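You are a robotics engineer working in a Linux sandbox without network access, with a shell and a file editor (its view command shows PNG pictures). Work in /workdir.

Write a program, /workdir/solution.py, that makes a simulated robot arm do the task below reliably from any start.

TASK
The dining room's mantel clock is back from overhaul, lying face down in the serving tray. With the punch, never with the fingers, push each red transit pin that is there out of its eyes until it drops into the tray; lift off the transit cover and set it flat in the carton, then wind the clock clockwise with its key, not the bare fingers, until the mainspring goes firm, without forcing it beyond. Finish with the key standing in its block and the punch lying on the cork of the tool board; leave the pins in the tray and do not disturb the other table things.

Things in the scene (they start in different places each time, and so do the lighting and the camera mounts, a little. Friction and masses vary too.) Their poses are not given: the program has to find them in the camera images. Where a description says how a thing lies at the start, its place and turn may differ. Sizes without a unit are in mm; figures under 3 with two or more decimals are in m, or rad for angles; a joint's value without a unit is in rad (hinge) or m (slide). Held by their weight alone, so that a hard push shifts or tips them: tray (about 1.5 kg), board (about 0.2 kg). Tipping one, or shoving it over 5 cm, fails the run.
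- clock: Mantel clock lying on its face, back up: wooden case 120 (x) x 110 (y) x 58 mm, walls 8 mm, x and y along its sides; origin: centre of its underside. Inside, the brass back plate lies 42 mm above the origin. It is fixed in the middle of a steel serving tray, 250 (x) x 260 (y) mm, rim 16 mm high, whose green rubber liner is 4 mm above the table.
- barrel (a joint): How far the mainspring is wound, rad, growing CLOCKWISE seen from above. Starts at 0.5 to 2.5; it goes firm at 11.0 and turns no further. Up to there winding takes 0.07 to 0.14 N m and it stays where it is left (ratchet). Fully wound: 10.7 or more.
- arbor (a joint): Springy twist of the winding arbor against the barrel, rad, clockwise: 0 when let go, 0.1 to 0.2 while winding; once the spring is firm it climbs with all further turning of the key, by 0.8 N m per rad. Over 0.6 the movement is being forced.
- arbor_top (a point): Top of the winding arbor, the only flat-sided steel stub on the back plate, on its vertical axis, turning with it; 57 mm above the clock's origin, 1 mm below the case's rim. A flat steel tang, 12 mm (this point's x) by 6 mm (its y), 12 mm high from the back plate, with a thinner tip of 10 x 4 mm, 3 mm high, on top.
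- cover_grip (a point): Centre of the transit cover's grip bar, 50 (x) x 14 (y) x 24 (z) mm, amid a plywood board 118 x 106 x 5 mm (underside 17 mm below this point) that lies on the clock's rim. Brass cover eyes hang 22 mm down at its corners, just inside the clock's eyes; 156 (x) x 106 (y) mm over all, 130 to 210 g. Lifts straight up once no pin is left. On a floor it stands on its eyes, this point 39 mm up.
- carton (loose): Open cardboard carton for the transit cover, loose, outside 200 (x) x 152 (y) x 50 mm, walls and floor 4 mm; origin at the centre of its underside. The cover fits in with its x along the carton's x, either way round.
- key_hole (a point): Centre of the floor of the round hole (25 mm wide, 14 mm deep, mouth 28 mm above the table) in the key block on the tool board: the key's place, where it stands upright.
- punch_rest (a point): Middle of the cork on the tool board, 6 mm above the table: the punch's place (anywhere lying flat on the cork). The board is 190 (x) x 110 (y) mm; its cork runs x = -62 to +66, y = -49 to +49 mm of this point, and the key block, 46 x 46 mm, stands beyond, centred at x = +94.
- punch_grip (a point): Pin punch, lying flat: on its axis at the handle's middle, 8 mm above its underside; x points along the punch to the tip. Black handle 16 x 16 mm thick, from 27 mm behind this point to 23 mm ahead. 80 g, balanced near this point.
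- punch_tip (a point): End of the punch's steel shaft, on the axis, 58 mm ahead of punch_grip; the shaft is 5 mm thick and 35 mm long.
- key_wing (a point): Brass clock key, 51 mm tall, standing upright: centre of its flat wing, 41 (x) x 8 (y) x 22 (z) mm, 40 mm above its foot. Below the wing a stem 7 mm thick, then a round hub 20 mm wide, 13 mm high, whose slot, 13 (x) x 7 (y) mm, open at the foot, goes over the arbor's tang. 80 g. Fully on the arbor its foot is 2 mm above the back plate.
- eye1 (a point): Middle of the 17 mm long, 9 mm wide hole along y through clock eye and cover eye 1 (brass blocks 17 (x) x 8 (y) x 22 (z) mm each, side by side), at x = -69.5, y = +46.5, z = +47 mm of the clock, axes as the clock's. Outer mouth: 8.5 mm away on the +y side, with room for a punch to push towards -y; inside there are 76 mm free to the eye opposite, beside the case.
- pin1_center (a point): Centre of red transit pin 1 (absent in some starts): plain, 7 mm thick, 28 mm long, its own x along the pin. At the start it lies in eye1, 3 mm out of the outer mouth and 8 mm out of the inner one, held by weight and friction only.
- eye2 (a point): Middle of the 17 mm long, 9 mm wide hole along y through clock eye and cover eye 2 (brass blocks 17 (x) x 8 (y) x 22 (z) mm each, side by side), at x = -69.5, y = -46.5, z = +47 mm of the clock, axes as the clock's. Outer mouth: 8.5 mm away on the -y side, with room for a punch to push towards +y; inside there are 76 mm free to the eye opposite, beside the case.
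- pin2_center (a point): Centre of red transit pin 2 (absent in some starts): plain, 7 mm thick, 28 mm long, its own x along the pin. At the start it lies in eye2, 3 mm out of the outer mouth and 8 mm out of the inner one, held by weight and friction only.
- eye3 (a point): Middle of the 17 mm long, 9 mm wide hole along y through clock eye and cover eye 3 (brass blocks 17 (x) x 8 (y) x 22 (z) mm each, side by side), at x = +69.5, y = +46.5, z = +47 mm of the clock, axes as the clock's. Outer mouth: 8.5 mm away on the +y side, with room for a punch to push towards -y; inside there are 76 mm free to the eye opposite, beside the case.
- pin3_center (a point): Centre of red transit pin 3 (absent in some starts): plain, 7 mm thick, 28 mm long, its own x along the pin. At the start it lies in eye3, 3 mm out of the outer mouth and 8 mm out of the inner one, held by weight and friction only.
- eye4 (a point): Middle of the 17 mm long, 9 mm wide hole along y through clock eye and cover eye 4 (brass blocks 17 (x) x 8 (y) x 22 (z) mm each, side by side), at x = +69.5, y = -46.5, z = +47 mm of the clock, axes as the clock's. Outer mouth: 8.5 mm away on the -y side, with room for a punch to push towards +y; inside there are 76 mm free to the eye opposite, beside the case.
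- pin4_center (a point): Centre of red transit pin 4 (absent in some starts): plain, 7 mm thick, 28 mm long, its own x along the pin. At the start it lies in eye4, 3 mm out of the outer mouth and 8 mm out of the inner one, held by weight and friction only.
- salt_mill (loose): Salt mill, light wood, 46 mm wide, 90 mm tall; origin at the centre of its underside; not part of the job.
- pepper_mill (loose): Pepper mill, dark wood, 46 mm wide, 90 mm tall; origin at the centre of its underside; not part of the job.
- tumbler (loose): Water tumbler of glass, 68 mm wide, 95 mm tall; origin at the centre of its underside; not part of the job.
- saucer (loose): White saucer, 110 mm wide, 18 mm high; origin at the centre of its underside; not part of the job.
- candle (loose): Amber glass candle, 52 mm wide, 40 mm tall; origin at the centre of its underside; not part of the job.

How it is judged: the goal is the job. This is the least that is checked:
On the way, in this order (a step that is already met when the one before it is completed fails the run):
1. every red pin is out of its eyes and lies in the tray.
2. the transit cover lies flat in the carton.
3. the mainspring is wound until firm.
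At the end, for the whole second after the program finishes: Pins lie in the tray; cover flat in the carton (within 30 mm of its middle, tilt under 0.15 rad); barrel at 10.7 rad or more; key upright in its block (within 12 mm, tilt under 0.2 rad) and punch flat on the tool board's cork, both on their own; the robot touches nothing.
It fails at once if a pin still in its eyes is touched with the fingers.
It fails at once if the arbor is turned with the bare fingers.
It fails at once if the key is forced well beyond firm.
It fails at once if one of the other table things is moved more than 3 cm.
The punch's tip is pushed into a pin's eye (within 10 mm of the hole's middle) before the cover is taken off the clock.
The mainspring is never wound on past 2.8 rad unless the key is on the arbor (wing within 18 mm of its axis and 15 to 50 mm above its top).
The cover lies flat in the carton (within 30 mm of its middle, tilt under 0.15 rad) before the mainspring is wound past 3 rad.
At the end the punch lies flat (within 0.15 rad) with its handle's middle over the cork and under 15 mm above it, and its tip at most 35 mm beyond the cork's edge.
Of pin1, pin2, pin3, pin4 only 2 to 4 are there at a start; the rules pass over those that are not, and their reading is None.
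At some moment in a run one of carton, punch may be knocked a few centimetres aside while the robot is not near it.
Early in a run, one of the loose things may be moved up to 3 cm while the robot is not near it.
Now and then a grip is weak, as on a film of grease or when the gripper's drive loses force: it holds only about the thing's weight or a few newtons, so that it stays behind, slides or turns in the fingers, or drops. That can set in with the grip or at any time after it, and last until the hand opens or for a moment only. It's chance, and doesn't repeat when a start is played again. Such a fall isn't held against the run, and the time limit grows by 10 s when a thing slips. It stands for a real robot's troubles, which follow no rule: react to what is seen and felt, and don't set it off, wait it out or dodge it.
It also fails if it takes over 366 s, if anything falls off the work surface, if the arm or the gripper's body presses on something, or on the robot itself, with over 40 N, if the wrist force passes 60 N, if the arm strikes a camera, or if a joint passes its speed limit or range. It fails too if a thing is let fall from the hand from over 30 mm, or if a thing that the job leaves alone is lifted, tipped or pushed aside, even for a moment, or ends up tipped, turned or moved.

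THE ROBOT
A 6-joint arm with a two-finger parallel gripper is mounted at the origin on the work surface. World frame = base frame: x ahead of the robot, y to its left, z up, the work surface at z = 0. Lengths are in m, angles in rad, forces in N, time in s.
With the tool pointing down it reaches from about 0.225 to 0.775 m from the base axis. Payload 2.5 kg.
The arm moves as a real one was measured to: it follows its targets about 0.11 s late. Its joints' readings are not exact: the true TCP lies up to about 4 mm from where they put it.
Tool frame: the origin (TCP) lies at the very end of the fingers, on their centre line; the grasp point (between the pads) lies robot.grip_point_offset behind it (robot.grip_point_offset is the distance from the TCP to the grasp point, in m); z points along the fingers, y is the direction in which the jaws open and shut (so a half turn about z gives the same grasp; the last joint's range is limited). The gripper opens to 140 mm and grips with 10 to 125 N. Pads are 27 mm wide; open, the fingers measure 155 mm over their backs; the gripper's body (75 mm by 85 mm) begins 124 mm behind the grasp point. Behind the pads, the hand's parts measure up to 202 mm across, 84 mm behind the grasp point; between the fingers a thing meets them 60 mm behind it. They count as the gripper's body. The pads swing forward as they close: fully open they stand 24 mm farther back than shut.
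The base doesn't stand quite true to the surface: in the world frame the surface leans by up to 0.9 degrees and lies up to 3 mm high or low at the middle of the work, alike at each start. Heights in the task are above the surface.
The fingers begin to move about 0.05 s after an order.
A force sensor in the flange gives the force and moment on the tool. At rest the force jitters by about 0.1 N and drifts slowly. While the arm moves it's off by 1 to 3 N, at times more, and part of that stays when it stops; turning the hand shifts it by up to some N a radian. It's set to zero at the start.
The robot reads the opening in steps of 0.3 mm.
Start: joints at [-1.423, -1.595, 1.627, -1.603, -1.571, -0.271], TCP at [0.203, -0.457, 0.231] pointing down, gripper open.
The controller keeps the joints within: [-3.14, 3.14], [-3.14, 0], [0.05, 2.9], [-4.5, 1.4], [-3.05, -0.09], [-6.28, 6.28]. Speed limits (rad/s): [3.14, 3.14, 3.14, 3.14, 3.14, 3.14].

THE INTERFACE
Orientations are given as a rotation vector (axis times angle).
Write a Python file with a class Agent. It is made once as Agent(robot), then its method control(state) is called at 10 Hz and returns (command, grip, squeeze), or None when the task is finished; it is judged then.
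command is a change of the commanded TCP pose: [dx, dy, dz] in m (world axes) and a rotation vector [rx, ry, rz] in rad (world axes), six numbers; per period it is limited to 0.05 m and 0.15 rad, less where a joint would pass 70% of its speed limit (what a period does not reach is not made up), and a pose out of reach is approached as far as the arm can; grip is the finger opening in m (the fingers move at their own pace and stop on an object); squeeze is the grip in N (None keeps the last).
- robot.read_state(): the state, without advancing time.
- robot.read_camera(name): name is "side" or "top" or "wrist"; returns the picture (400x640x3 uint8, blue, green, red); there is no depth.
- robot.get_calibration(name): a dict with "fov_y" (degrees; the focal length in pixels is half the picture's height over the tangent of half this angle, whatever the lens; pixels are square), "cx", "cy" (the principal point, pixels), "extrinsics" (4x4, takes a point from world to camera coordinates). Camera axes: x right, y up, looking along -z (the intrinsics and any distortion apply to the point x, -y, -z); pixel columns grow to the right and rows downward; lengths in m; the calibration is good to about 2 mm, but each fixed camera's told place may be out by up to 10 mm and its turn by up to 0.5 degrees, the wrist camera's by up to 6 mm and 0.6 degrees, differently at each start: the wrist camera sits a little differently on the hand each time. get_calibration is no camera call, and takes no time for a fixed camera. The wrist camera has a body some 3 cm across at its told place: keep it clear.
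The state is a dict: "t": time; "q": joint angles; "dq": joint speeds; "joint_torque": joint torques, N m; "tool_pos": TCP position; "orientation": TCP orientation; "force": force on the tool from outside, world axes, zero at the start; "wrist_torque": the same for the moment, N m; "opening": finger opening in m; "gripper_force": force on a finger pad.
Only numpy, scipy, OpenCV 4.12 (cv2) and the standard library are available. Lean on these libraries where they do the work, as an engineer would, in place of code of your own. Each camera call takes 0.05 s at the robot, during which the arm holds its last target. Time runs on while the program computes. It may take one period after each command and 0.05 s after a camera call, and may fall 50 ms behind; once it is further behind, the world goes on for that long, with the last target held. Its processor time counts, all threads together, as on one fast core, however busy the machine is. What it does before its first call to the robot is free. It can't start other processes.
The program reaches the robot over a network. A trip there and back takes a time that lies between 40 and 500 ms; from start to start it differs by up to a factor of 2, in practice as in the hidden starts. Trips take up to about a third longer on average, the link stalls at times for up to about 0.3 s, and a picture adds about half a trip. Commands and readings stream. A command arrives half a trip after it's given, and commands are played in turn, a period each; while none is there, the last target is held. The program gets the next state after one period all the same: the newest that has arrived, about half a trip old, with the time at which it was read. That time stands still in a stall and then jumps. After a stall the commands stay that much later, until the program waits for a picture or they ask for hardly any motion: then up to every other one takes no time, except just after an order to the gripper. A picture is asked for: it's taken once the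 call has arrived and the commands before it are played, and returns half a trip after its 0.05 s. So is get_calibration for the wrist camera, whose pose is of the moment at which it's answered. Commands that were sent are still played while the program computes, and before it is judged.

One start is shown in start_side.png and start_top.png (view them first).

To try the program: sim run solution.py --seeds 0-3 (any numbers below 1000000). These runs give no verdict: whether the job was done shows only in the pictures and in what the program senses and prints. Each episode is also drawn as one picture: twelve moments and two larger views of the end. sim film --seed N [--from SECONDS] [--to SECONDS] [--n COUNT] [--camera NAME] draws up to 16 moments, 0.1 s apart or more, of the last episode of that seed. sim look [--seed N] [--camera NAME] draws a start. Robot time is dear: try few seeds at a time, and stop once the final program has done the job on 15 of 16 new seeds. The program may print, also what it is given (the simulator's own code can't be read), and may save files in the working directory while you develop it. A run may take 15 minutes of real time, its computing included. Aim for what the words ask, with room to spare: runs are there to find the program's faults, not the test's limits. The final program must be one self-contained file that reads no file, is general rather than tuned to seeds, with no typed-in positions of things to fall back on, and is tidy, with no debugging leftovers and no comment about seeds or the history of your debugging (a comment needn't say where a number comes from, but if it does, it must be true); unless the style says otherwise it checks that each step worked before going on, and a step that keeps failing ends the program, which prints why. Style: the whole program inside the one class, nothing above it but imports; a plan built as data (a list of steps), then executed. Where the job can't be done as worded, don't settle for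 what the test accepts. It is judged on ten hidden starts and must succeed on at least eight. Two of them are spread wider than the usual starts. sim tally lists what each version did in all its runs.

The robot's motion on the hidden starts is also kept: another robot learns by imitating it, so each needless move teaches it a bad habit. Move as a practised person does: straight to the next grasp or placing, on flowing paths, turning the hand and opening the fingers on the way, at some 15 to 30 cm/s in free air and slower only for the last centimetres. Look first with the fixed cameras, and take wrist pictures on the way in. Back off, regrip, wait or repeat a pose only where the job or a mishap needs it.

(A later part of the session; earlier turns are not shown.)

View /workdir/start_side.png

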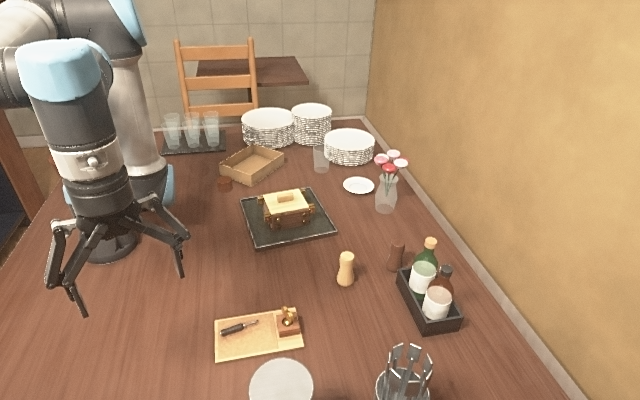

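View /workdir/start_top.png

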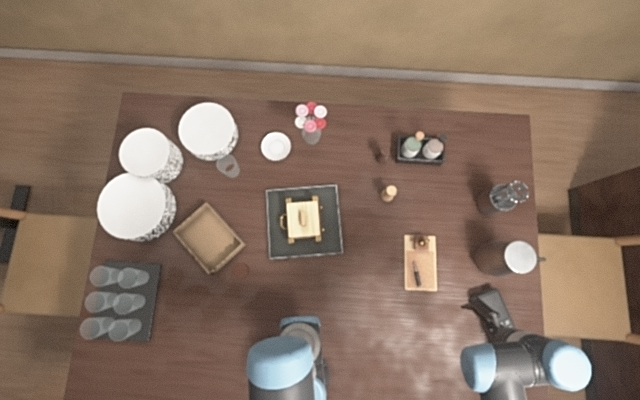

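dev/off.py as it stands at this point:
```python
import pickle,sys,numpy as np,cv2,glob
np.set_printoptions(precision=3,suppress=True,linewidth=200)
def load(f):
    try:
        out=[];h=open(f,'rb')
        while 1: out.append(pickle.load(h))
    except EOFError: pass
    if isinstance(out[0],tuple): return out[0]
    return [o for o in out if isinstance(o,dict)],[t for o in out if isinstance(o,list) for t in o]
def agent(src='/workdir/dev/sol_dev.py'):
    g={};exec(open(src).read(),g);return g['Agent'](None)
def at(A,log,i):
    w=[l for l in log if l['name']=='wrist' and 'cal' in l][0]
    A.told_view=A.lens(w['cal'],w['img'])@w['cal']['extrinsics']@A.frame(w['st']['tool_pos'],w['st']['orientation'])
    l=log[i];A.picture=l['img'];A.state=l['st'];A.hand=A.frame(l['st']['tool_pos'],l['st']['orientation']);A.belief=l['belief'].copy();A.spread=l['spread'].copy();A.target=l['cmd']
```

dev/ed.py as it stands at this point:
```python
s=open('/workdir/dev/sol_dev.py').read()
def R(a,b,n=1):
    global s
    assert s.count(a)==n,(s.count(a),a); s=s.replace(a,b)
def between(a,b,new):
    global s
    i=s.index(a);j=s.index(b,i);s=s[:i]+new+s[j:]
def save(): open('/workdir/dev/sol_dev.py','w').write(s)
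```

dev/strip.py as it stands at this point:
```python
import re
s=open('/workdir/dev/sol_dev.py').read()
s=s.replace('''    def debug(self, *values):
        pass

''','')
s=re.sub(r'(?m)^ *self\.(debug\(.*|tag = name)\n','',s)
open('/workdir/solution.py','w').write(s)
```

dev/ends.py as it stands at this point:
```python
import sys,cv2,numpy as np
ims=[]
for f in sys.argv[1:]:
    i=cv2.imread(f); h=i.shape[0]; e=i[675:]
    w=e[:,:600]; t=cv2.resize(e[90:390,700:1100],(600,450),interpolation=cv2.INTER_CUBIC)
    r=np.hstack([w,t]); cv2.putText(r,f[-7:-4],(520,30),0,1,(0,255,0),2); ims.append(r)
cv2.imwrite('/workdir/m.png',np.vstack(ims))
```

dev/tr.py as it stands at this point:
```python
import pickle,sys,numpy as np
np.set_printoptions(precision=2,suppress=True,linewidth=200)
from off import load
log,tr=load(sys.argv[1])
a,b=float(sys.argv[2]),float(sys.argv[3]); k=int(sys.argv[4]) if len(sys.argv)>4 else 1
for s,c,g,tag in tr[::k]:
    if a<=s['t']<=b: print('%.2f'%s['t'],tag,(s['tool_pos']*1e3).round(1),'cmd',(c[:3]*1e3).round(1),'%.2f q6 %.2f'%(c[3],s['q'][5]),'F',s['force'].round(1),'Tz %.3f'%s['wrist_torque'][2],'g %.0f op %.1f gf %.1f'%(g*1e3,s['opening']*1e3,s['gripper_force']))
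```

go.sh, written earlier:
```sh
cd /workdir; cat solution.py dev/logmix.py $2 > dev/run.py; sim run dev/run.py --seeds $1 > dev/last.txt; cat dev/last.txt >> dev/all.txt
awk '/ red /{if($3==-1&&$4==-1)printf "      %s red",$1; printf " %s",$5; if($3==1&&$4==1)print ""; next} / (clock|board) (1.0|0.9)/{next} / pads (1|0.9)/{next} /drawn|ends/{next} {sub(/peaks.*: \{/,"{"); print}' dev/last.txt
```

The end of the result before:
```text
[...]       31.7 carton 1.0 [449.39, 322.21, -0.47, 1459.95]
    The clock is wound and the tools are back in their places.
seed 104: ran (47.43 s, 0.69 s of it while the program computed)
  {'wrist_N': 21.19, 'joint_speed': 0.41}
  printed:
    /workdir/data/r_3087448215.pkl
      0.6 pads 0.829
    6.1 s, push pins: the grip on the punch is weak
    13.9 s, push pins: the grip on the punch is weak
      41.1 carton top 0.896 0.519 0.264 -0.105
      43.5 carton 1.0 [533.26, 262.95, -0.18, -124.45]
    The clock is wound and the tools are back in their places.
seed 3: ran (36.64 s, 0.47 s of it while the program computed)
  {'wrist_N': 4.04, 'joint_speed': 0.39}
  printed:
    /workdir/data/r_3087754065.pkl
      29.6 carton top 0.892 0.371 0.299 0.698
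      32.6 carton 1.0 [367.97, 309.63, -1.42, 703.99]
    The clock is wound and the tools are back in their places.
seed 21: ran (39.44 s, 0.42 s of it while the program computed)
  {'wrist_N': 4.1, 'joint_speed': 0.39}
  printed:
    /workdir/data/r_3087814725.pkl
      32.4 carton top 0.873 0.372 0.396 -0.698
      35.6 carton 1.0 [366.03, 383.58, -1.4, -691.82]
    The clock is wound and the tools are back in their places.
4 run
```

```bash
cd /workdir; cat > dev/knock.py <<'E'

class Agent(Agent):
    def stow_cover(self):
        real=self.locate; slot=self.SLOTS['carton']; b0,s0=self.belief.copy(),self.spread.copy()
        for k in range(8):
            self.belief,self.spread=b0.copy(),s0.copy()
            self.belief[slot][:2]+=0.075*self.heading(self.yaw_of('carton')+k*np.pi/4)[:2]
            got=[]
            def loc(*a):
                r=real(*a); got.append(r); return r
            self.locate=loc
            try:
                for pose in super().stow_cover():
                    if got and got[-1]: break
                    yield pose
            except RuntimeError as e: print(e)
        self.done|={n for n,_ in self.plan}
E
bash dev/go.sh 3,21 dev/knock.py | cut -c1-140 | grep -v " red \|punch 0"
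```

```text
seed 3: ran (43.38 s, 1.59 s of it while the program computed)
  {'wrist_N': 4.03, 'joint_speed': 0.39}
  printed:
    /workdir/data/r_3227599542.pkl
      29.6 carton top 0.892 0.371 0.299 0.698
      32.6 carton 1.0 [368.25, 309.4, -1.01, 704.48]
      33.9 carton 0.944 [368.43, 308.85, -1.32, 702.55]
      35.2 carton 1.0 [368.56, 308.91, -1.64, 705.71]
      36.5 carton 0.86 [368.69, 309.25, -2.25, 704.87]
      37.8 carton 1.0 [368.98, 309.79, -1.72, 703.69]
      39.1 carton 0.984 [368.8, 309.99, -1.14, 705.93]
      40.5 carton 1.0 [368.69, 309.82, -0.51, 704.11]
      41.8 carton 0.955 [368.6, 309.48, -0.41, 703.06]
    The clock is wound and the tools are back in their places.
seed 21: ran (52.31 s, 2.11 s of it while the program computed)
  {'wrist_N': 4.11, 'joint_speed': 0.39}
  printed:
    /workdir/data/r_3227463033.pkl
    4.5 s, push pins: the grip on the punch is weak
      37.2 carton top 0.875 0.372 0.396 -0.698
      40.1 carton 0.69 [381.43, 370.91, -1.06, -692.91]
      41.4 carton 0.944 [366.03, 383.42, -0.71, -692.51]
      42.7 carton 0.958 [366.12, 382.94, -1.17, -692.64]
      44.0 carton 0.918 [366.22, 382.66, -1.44, -696.09]
      45.3 carton 1.0 [366.7, 382.86, -1.59, -692.04]
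      46.6 carton 0.5 [375.65, 394.32, -1.31, -691.0]
      48.0 carton 0.549 [380.46, 390.61, -1.06, -691.24]
    the carton is not to be seen
      49.4 carton 1.0 [413.75, 363.4, -1.11, -692.28]
      50.7 carton 1.0 [413.32, 363.16, -0.41, -693.29]
    The clock is wound and the tools are back in their places.
2 run
```

```bash
cd /workdir/dev && cat > t11.py <<'E'
from off import *
ims=[]
log,_=load('../data/r_3227463033.pkl'); A=agent()
idx=[i for i,l in enumerate(log) if l['tag']=='stow cover']
print(len(idx))
def beside(pixels):
    (right, front), (left, _) = A.project(A.hand_view(), [(0.062, 0.056, 0.003), (0.062, -0.056, 0.003)])
    return A.in_sight(pixels) & ((pixels[:, 1] < front) | (pixels[:, 0] < left) | (pixels[:, 0] > right))
for i in [idx[k] for k in (0,1,4,5,6,7)]:
    at(A,log,i); im=A.picture.copy(); A.sweep(A.shade(),'carton',beside,0.09)
    P=A.project(A.world_view()@A.body('carton'),A.models['carton'][0])
    for p,v in zip(P,beside(P)): cv2.circle(im,tuple(np.int32(p)),1,(0,255,0) if v else (0,0,255))
    ims.append(im)
cv2.imwrite('../m.png',np.vstack([np.hstack(ims[:3]),np.hstack(ims[3:])]))
E
python3 t11.py
```

View /workdir/m.png

```text
9
```

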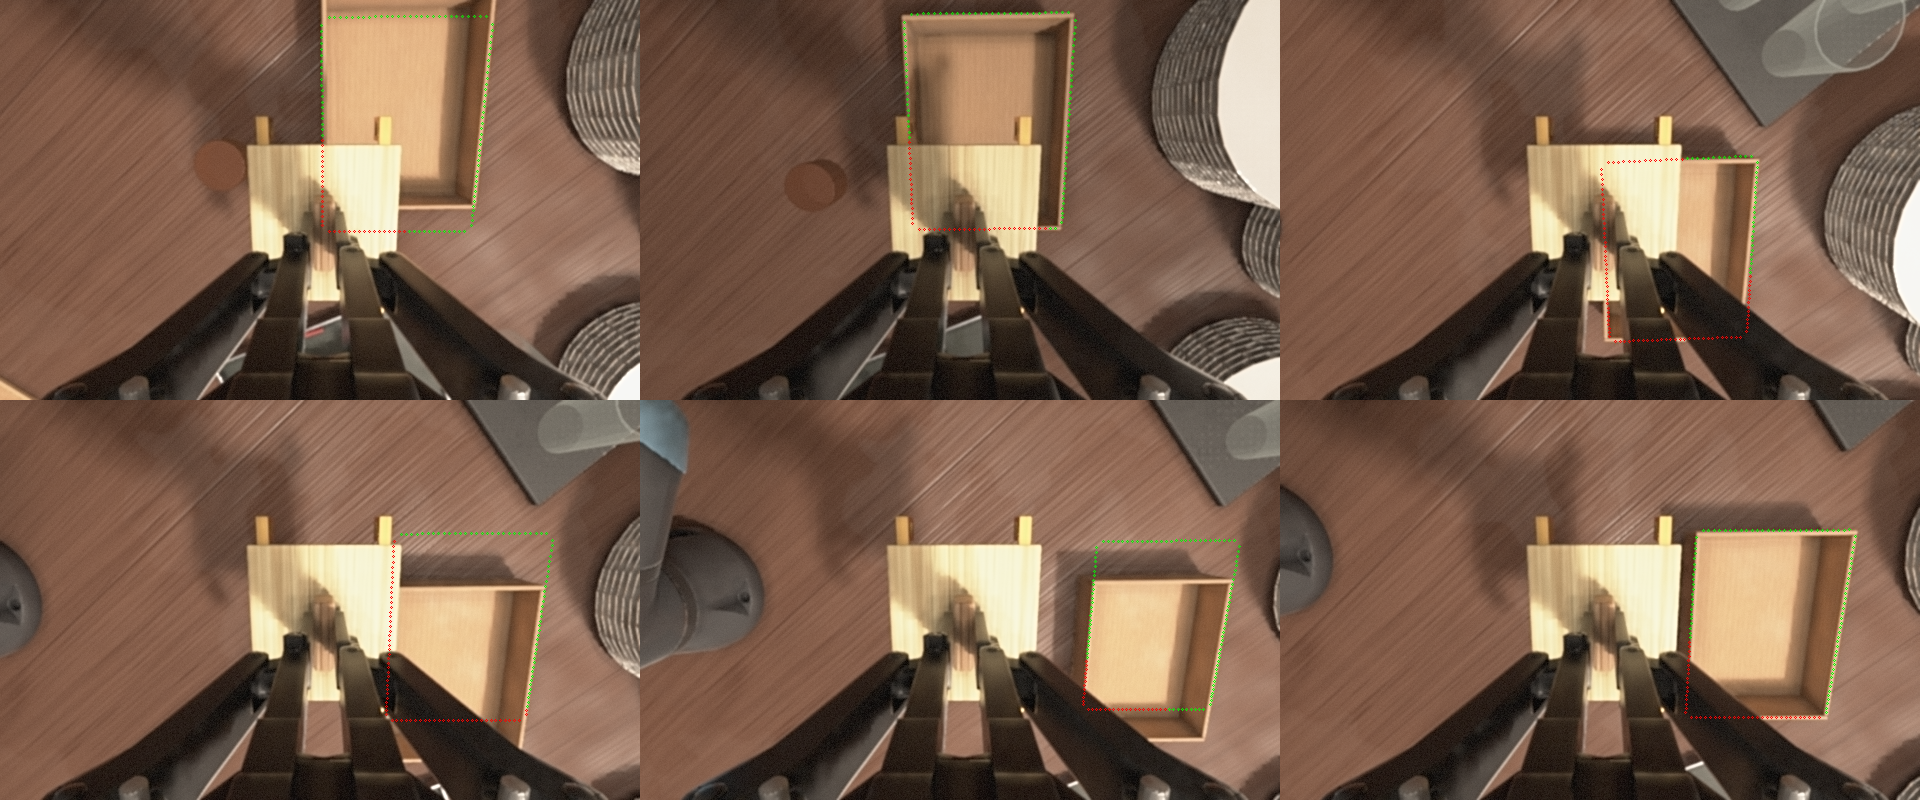

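```bash
cd /workdir/dev; python3 - <<'E'
from ed import *
R('''            score = np.sum(np.clip(drop, 0, 0.25) * visible(pixels.reshape(-1, 2)).reshape(drop.shape), axis=1)
''','''            seen = visible(pixels.reshape(-1, 2)).reshape(drop.shape)
            score = np.sum((np.clip(drop, 0, 0.25) - 0.06) * seen, axis=1)
''')
R('''        if share > (0.62 if reach else 0.72) and np''','''        enough = self.SHARES[name] + (0.0 if reach else 0.1)
        if share > enough and np''')
R('''looks too wide
''','''looks too wide
    SHARES = {"clock": 0.62, "board": 0.62, "carton": 0.78}     # of each outline that must meet the picture's edges
''')
R('''"""Shift and turn a thing's estimate, by up to `reach`, to where''','''"""Shift a thing's estimate by up to `reach`, and turn it a little, to where''')
R('''a little, to where its outline best meets the picture's edges."""''','''a little, to where its outline best meets edges."""')'''[:-2])
save()
E
cat > t12.py <<'E'
from off import *
import os,time
A=agent(); out=[]
A.debug=lambda *v: out.append(v)
def beside(pixels):
    (right, front), (left, _) = A.project(A.hand_view(), [(0.062, 0.056, 0.003), (0.062, -0.056, 0.003)])
    return A.in_sight(pixels) & ((pixels[:, 1] < front) | (pixels[:, 0] < left) | (pixels[:, 0] > right))
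sh={'board':[],'clock':[]}
for f in sorted(glob.glob('../data/r_*.pkl'),key=os.path.getmtime)[-36:]:
    log,_=load(f)
    if not log or 'tag' not in log[0] or len(log[0]['belief'])!=23: continue
    row=[];first=set()
    for i,l in enumerate(log):
        if l['name']!='wrist': continue
        if l['tag']=='stow cover':
            at(A,log,i); ok=A.locate('carton',0.09,beside); row.append('%s%.2f(%d,%d)'%('' if ok else '!',out[-1][1],*out[-1][2][:2]))
        for tag,n in (('take punch','board'),('push pins','clock')):
            if l['tag']==tag and n not in first:
                first.add(n); at(A,log,i); A.locate(n,0.03); sh[n].append(out[-1][1])
    if row: print(f[-14:],*row)
print({k:np.sort(v)[:5] for k,v in sh.items()},len(sh['clock']))
E
python3 t12.py; grep -n -A1 "def sweep" sol_dev.py
```

```text
7611458894.pkl 1.00(496,374)
7611446647.pkl 1.00(461,396)
7611591095.pkl 0.99(524,297)
7611435754.pkl 0.97(366,382)
7759355198.pkl 0.97(483,325)
7745497488.pkl 1.00(485,280)
7744141556.pkl 1.00(465,288)
7757128493.pkl 1.00(538,234)
8050342011.pkl 0.87(504,360) !0.37(449,-312) !0.44(440,-334) !0.37(449,-311) !0.44(440,-334) !0.37(449,-311) !0.44(440,-334) !0.37(449,-311) !0.44(440,-334)
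8050051769.pkl 1.00(398,370)
8471171183.pkl 0.94(420,318)
8471167876.pkl 1.00(378,286)
8471437636.pkl 0.97(399,238)
8471778677.pkl 1.00(361,350)
8763243417.pkl 1.00(410,359)
8762730625.pkl 1.00(558,379)
8762786656.pkl 1.00(491,368)
9143783807.pkl 1.00(382,325)
9143749821.pkl 1.00(361,350)
2423557053.pkl 1.00(463,298)
2880785623.pkl 1.00(449,321)
2881218462.pkl 0.80(533,261) !0.77(559,258) 0.80(533,261) !0.76(559,258) 0.80(533,261) !0.77(559,258) 0.80(533,261) !0.73(558,258) 0.80(533,261) !0.76(559,258)
3087754065.pkl 1.00(367,309)
3087465896.pkl 1.00(449,322)
3087814725.pkl 1.00(366,383)
3087448215.pkl 1.00(533,262)
3227599542.pkl 1.00(368,309) 0.94(368,308) 1.00(368,308) 0.86(368,309) 1.00(368,309) 0.98(368,309) 1.00(368,309) 0.95(368,309)
3227463033.pkl 1.00(366,383) 0.94(366,383) 0.96(366,382) 0.92(366,382) 1.00(366,382) !0.50(375,394) !0.56(387,384) 1.00(413,363) 1.00(413,363)
{'board': array([1., 1., 1., 1., 1.]), 'clock': array([0.939, 0.939, 0.953, 0.966, 0.973])} 30
1097:    def sweep(self, image, name, visible, reach):
1098-        """Shift a thing's estimate by up to `reach`, and turn it a little, to where its outline best meets edges."""
```

```bash
cd /workdir; python3 dev/strip.py && python3 -m pyflakes solution.py; awk 'length>120' solution.py; md5sum solution.py; sim run solution.py --seeds 150-153 | tee -a dev/final.txt | grep -v drawn; python3 dev/ends.py $(ls -t pics/film_*_1??.png | head -4 | sort)
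```

View /workdir/m.png

```text
0509ef38c1b791bf017dafc19c36d4e5  solution.py
seed 150: ran (68.53 s, 0.57 s of it while the program computed)
  peaks (forces smoothed over 0.04 s; joint_speed as a share of its limit): {'wrist_N': 4.1, 'joint_speed': 0.5}
  printed:
    59.5 s: the mainspring went firm; the torque rose by 0.07 N m.
    The clock is wound and the tools are back in their places.
seed 151: ran (64.49 s, 0.5 s of it while the program computed)
  peaks (forces smoothed over 0.04 s; joint_speed as a share of its limit): {'wrist_N': 21.71, 'joint_speed': 0.44}
  printed:
    25.1 s, stow cover: the cover slipped out of the fingers
    55.6 s: the mainspring went firm; the torque rose by 0.08 N m.
    The clock is wound and the tools are back in their places.
seed 152: ran (66.79 s, 0.65 s of it while the program computed)
  peaks (forces smoothed over 0.04 s; joint_speed as a share of its limit): {'wrist_N': 3.84, 'joint_speed': 0.51}
  printed:
    57.9 s: the mainspring went firm; the torque rose by 0.08 N m.
    The clock is wound and the tools are back in their places.
seed 153: ran (72.08 s, 0.78 s of it while the program computed)
  peaks (forces smoothed over 0.04 s; joint_speed as a share of its limit): {'wrist_N': 44.49, 'joint_speed': 0.51}
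  printed:
    55.9 s: the mainspring went firm; the torque rose by 0.07 N m.
    63.2 s, withdraw: the punch is off the cork
    The clock is wound and the tools are back in their places.
4 run
```

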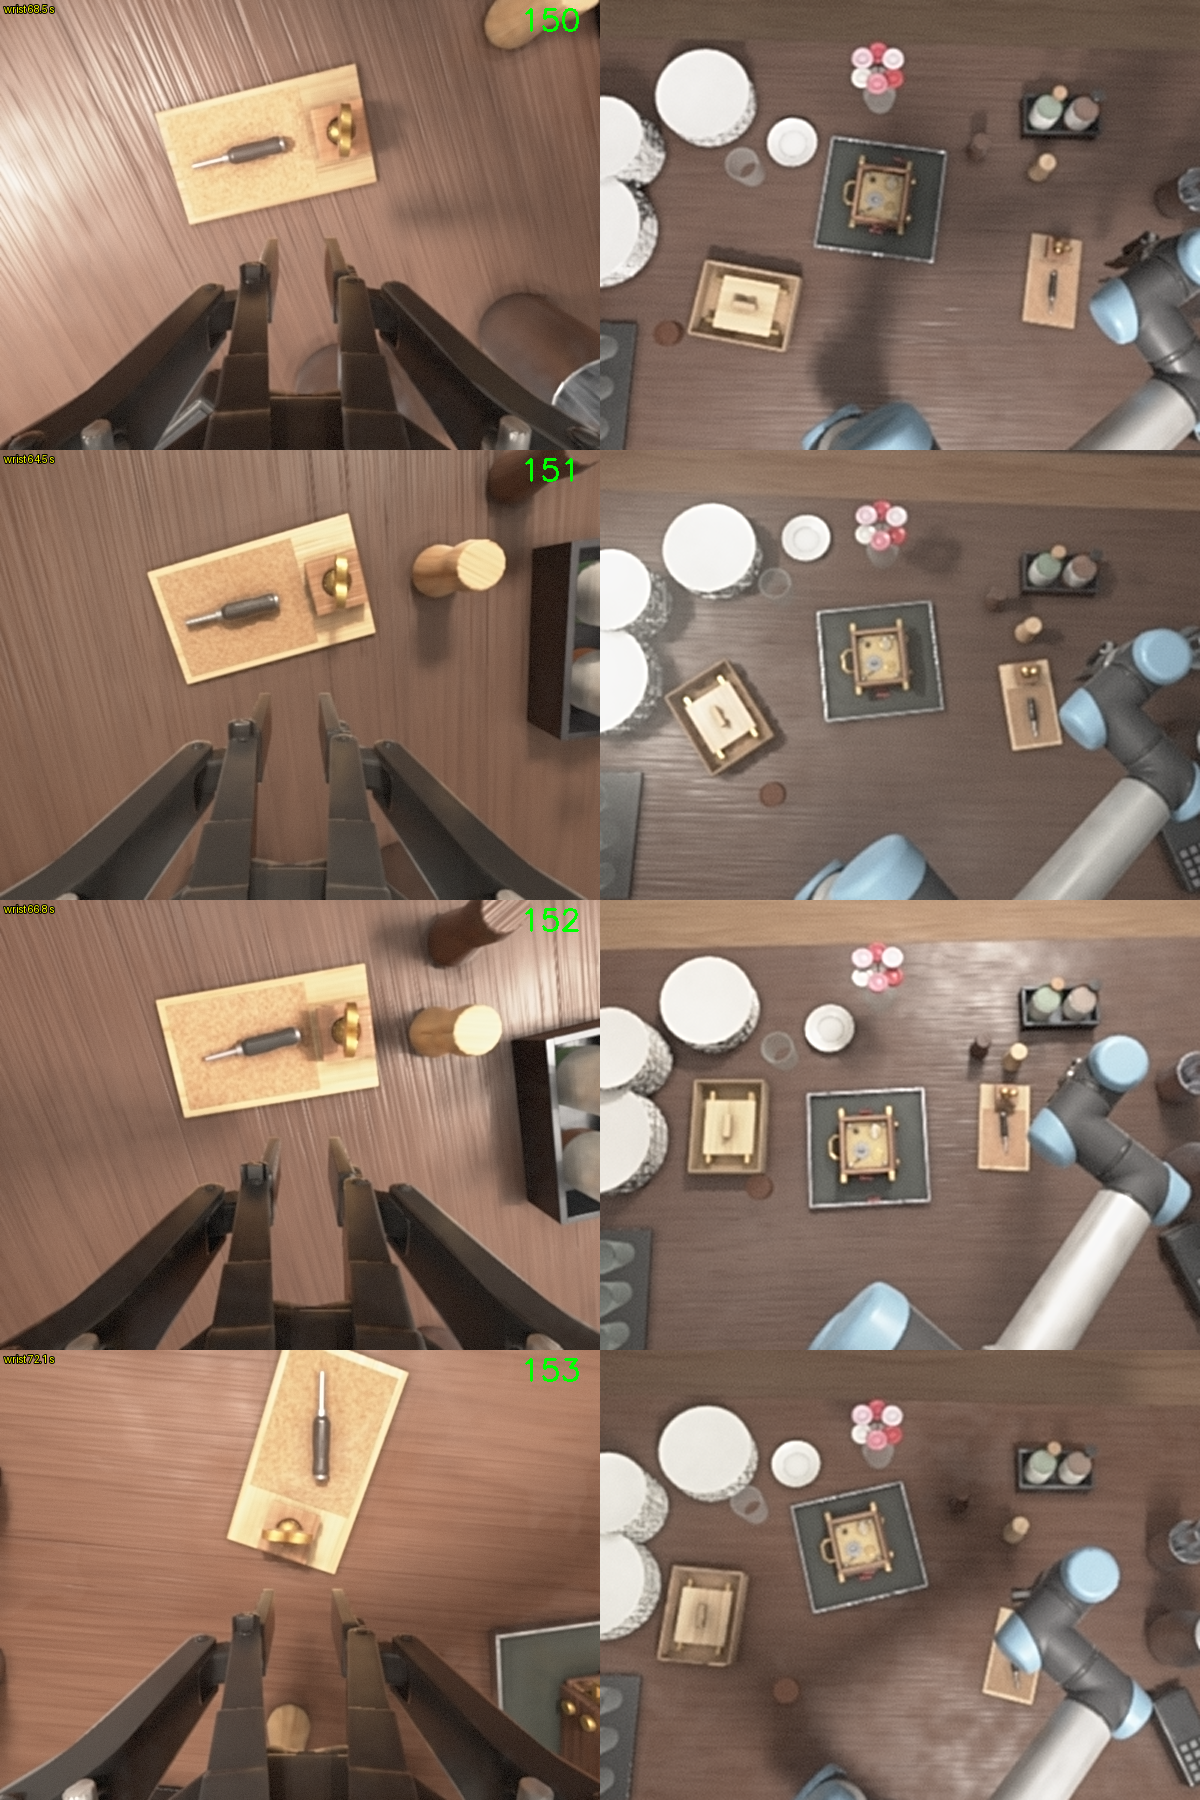

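```bash
cd /workdir && sim film --seed 153 --from 63 --to 71 --n 16 --camera wrist && cp $(ls -t pics/part_*_153.png | head -1) m.png; bash dev/go.sh 153 | cut -c1-140 | (head -2; tail -9); f=$(grep -o "/workdir/data/r_.*pkl" dev/last.txt); cd dev; python3 - $f <<'E'
from off import *
log,tr=load(sys.argv[1]); F=np.array([s['force'] for s,*_ in tr]); k=np.linalg.norm(F,axis=1).argmax(); print(tr[k][0]['t'],log[-1]['belief'][6:16])
import os; os.system('python3 tr.py %s %f %f'%(sys.argv[1],tr[k][0]['t']-3.2,tr[k][0]['t']+1))
E
```

View /workdir/m.png

```text
picture: /workdir/pics/part_11_153.png
seed 153: ran (72.1 s, 0.78 s of it while the program computed)
  {'wrist_N': 4.46, 'joint_speed': 0.51}
17.97 push pins [584.3 -59.4  44.7] cmd [583.9 -57.7  44.8] 1.82 q6 -2.15 F [-3.6 -1.9 -0.6] Tz -0.118 g 0 op 14.6 gf 25.4
18.06 push pins [584.3 -59.3  44.7] cmd [583.4 -55.6  44.8] 1.82 q6 -2.15 F [-3.9 -1.4 -0.7] Tz -0.114 g 0 op 14.6 gf 25.4
18.17 push pins [584.2 -59.   44.7] cmd [582.8 -52.9  44.8] 1.82 q6 -2.15 F [-3.4 -2.3 -1.1] Tz -0.121 g 0 op 14.6 gf 25.4
18.27 push pins [583.9 -57.9  44.7] cmd [582.2 -50.3  44.8] 1.82 q6 -2.15 F [-3.8 -2.1 -0.8] Tz -0.123 g 0 op 14.6 gf 25.4
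18.37 push pins [583.5 -56.   44.7] cmd [581.7 -48.1  44.8] 1.82 q6 -2.15 F [-4.1 -1.5 -1.5] Tz -0.111 g 0 op 14.6 gf 25.4
18.47 push pins [582.9 -53.6  44.7] cmd [581.2 -46.5  44.8] 1.82 q6 -2.14 F [-4.3 -1.8 -2. ] Tz -0.130 g 0 op 14.6 gf 25.4
18.57 push pins [582.3 -51.   44.7] cmd [580.8 -44.9  44.8] 1.82 q6 -2.14 F [-3.8 -1.5 -1.7] Tz -0.123 g 0 op 14.6 gf 25.4
18.67 push pins [581.7 -48.7  44.7] cmd [580.3 -42.9  44.8] 1.82 q6 -2.14 F [-4.  -2.3 -1.2] Tz -0.118 g 0 op 14.6 gf 25.4
18.77 push pins [581.3 -46.9  44.7] cmd [579.6 -40.2  44.8] 1.82 q6 -2.13 F [-3.9 -2.4 -1.3] Tz -0.105 g 0 op 14.6 gf 25.4
18.87 push pins [580.9 -45.2  44.7] cmd [578.8 -37.   44.8] 1.82 q6 -2.13 F [-4.1 -2.3 -1.4] Tz -0.113 g 0 op 14.6 gf 25.4
18.97 push pins [580.4 -43.3  44.7] cmd [577.9 -33.4  44.8] 1.82 q6 -2.13 F [-3.8 -2.  -1. ] Tz -0.120 g 0 op 14.6 gf 25.4
19.07 push pins [579.7 -40.8  44.7] cmd [577.1 -30.2  44.8] 1.82 q6 -2.12 F [-4.2 -2.1 -0.4] Tz -0.123 g 0 op 14.6 gf 25.4
19.16 push pins [579.  -38.1  44.7] cmd [576.5 -27.9  44.8] 1.82 q6 -2.12 F [-4.  -1.7 -0.7] Tz -0.120 g 0 op 14.6 gf 25.5
19.27 push pins [578.1 -34.3  44.7] cmd [576.2 -26.7  44.8] 1.82 q6 -2.11 F [-4.  -1.7 -0.6] Tz -0.111 g 0 op 14.6 gf 25.6
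19.37 push pins [577.3 -31.1  44.7] cmd [576.1 -26.3  44.8] 1.82 q6 -2.11 F [-3.9 -1.5 -1. ] Tz -0.117 g 0 op 14.6 gf 25.7
19.47 push pins [576.6 -28.6  44.7] cmd [576.4 -27.5  44.8] 1.82 q6 -2.10 F [-3.1 -1.8 -1.5] Tz -0.084 g 0 op 14.6 gf 25.7
19.57 push pins [576.2 -27.1  44.7] cmd [577.3 -31.1  44.8] 1.82 q6 -2.10 F [-3.3 -1.6 -1.1] Tz -0.088 g 0 op 14.6 gf 25.7
19.67 push pins [576.1 -26.5  44.7] cmd [578.8 -37.2  44.8] 1.82 q6 -2.10 F [-3.6 -1.6 -1.2] Tz -0.102 g 0 op 14.6 gf 25.7
19.77 push pins [576.3 -27.4  44.7] cmd [580.9 -45.7  44.8] 1.82 q6 -2.10 F [-3.7 -1.2 -1.4] Tz -0.101 g 0 op 14.6 gf 25.7
19.87 push pins [577.1 -30.4  44.7] cmd [583.4 -55.4  44.8] 1.82 q6 -2.11 F [-3.2 -0.9 -1. ] Tz -0.127 g 0 op 14.6 gf 25.7
19.96 push pins [578.3 -35.3  44.7] cmd [585.5 -63.9  48.1] 1.82 q6 -2.12 F [-4.3 -0.4 -0.8] Tz -0.124 g 0 op 14.6 gf 25.7
20.07 push pins [580.4 -43.6  44.7] cmd [587.1 -70.   58.2] 1.82 q6 -2.13 F [-4.  -0.8 -1.8] Tz -0.119 g 0 op 14.6 gf 25.7
20.17 push pins [582.7 -52.7  45. ] cmd [588.4 -72.9  73.7] 1.83 q6 -2.14 F [-4.2 -1.  -2.2] Tz -0.122 g 0 op 14.6 gf 25.7
20.27 push pins [584.7 -61.3  47.7] cmd [590.8 -70.7  91.3] 1.86 q6 -2.16 F [-4.4 -0.8 -2.8] Tz -0.128 g 0 op 14.6 gf 25.7
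20.37 push pins [586.4 -67.9  56. ] cmd [595.2 -63.5 105.9] 1.92 q6 -2.17 F [-3.5 -2.  -2.3] Tz -0.115 g 0 op 14.6 gf 25.7
20.47 push pins [588.  -71.6  69.8] cmd [601.9 -52.4 113.8] 2.03 q6 -2.18 F [-3.4 -2.3 -2.1] Tz -0.108 g 0 op 14.6 gf 25.7
20.56 push pins [590.2 -71.   85. ] cmd [610.5 -38.3 116.5] 2.16 q6 -2.20 F [-3.6 -1.5 -1.6] Tz -0.124 g 0 op 14.6 gf 25.7
20.67 push pins [594.6 -65.  101.4] cmd [619.8 -22.9 117.1] 2.30 q6 -2.25 F [-3.5 -2.5 -0.7] Tz -0.121 g 0 op 14.6 gf 25.7
20.77 push pins [600.7 -55.1 111.1] cmd [629.1  -7.6 117.7] 2.44 q6 -2.32 F [-4.8 -2.7 -0.8] Tz -0.151 g 0 op 14.6 gf 25.7
20.87 push pins [608.6 -41.9 115.4] cmd [638.4   7.8 118.3] 2.58 q6 -2.41 F [-3.3 -3.   0. ] Tz -0.130 g 0 op 14.6 gf 25.7
20.97 push pins [617.6 -27.  116.8] cmd [647.8  23.1 118.9] 2.72 q6 -2.52 F [-4.9 -5.1 -1. ] Tz -0.150 g 0 op 14.6 gf 25.7
21.07 push pins [626.8 -11.7 117.5] cmd [657.1  38.5 119.5] 2.86 q6 -2.63 F [-4.8 -3.9 -1.1] Tz -0.150 g 0 op 14.6 gf 25.7
21.17 push pins [636.1   3.6 118.1] cmd [666.4  53.9 120.2] 3.00 q6 -2.74 F [-4.7 -3.7 -2.3] Tz -0.140 g 0 op 14.6 gf 25.7
21.27 push pins [645.4  19.  118.7] cmd [675.5  68.9 120.8] 3.13 q6 -2.86 F [-3.4 -0.9 -1.9] Tz -0.148 g 0 op 14.6 gf 25.7
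21.37 push pins [654.7  34.3 119.4] cmd [683.2  81.7 121.3] 3.25 q6 -2.97 F [-3.8 -3.1 -1.2] Tz -0.133 g 0 op 14.6 gf 25.7
21.47 push pins [664.   49.7 120. ] cmd [688.7  90.6 121.6] 3.33 q6 -3.09 F [-2.3 -4.5  0.1] Tz -0.135 g 0 op 14.6 gf 25.7
21.56 push pins [672.3  63.4 120.5] cmd [691.8  95.8 121.8] 3.38 q6 -3.19 F [-1.7 -2.6 -1.2] Tz -0.135 g 0 op 14.6 gf 25.7
21.67 push pins [681.   77.9 121.1] cmd [692.8  97.4 121.9] 3.39 q6 -3.30 F [-3.1 -3.5 -2.8] Tz -0.110 g 0 op 14.6 gf 25.7
21.77 push pins [686.9  87.8 121.4] cmd [692.8  97.4 121.9] 3.39 q6 -3.37 F [-2.1 -3.4 -0.4] Tz -0.119 g 0 op 14.6 gf 25.7
21.87 lay punch [690.6  94.  121.6] cmd [690.5  94.9 121.9] 3.39 q6 -3.42 F [-1.  -3.6 -1. ] Tz -0.120 g 0 op 14.6 gf 25.7
20.9667 [ 0.006  0.004  0.621  0.08   0.004  0.252  0.383 -0.272 -0.002 -0.229]
```

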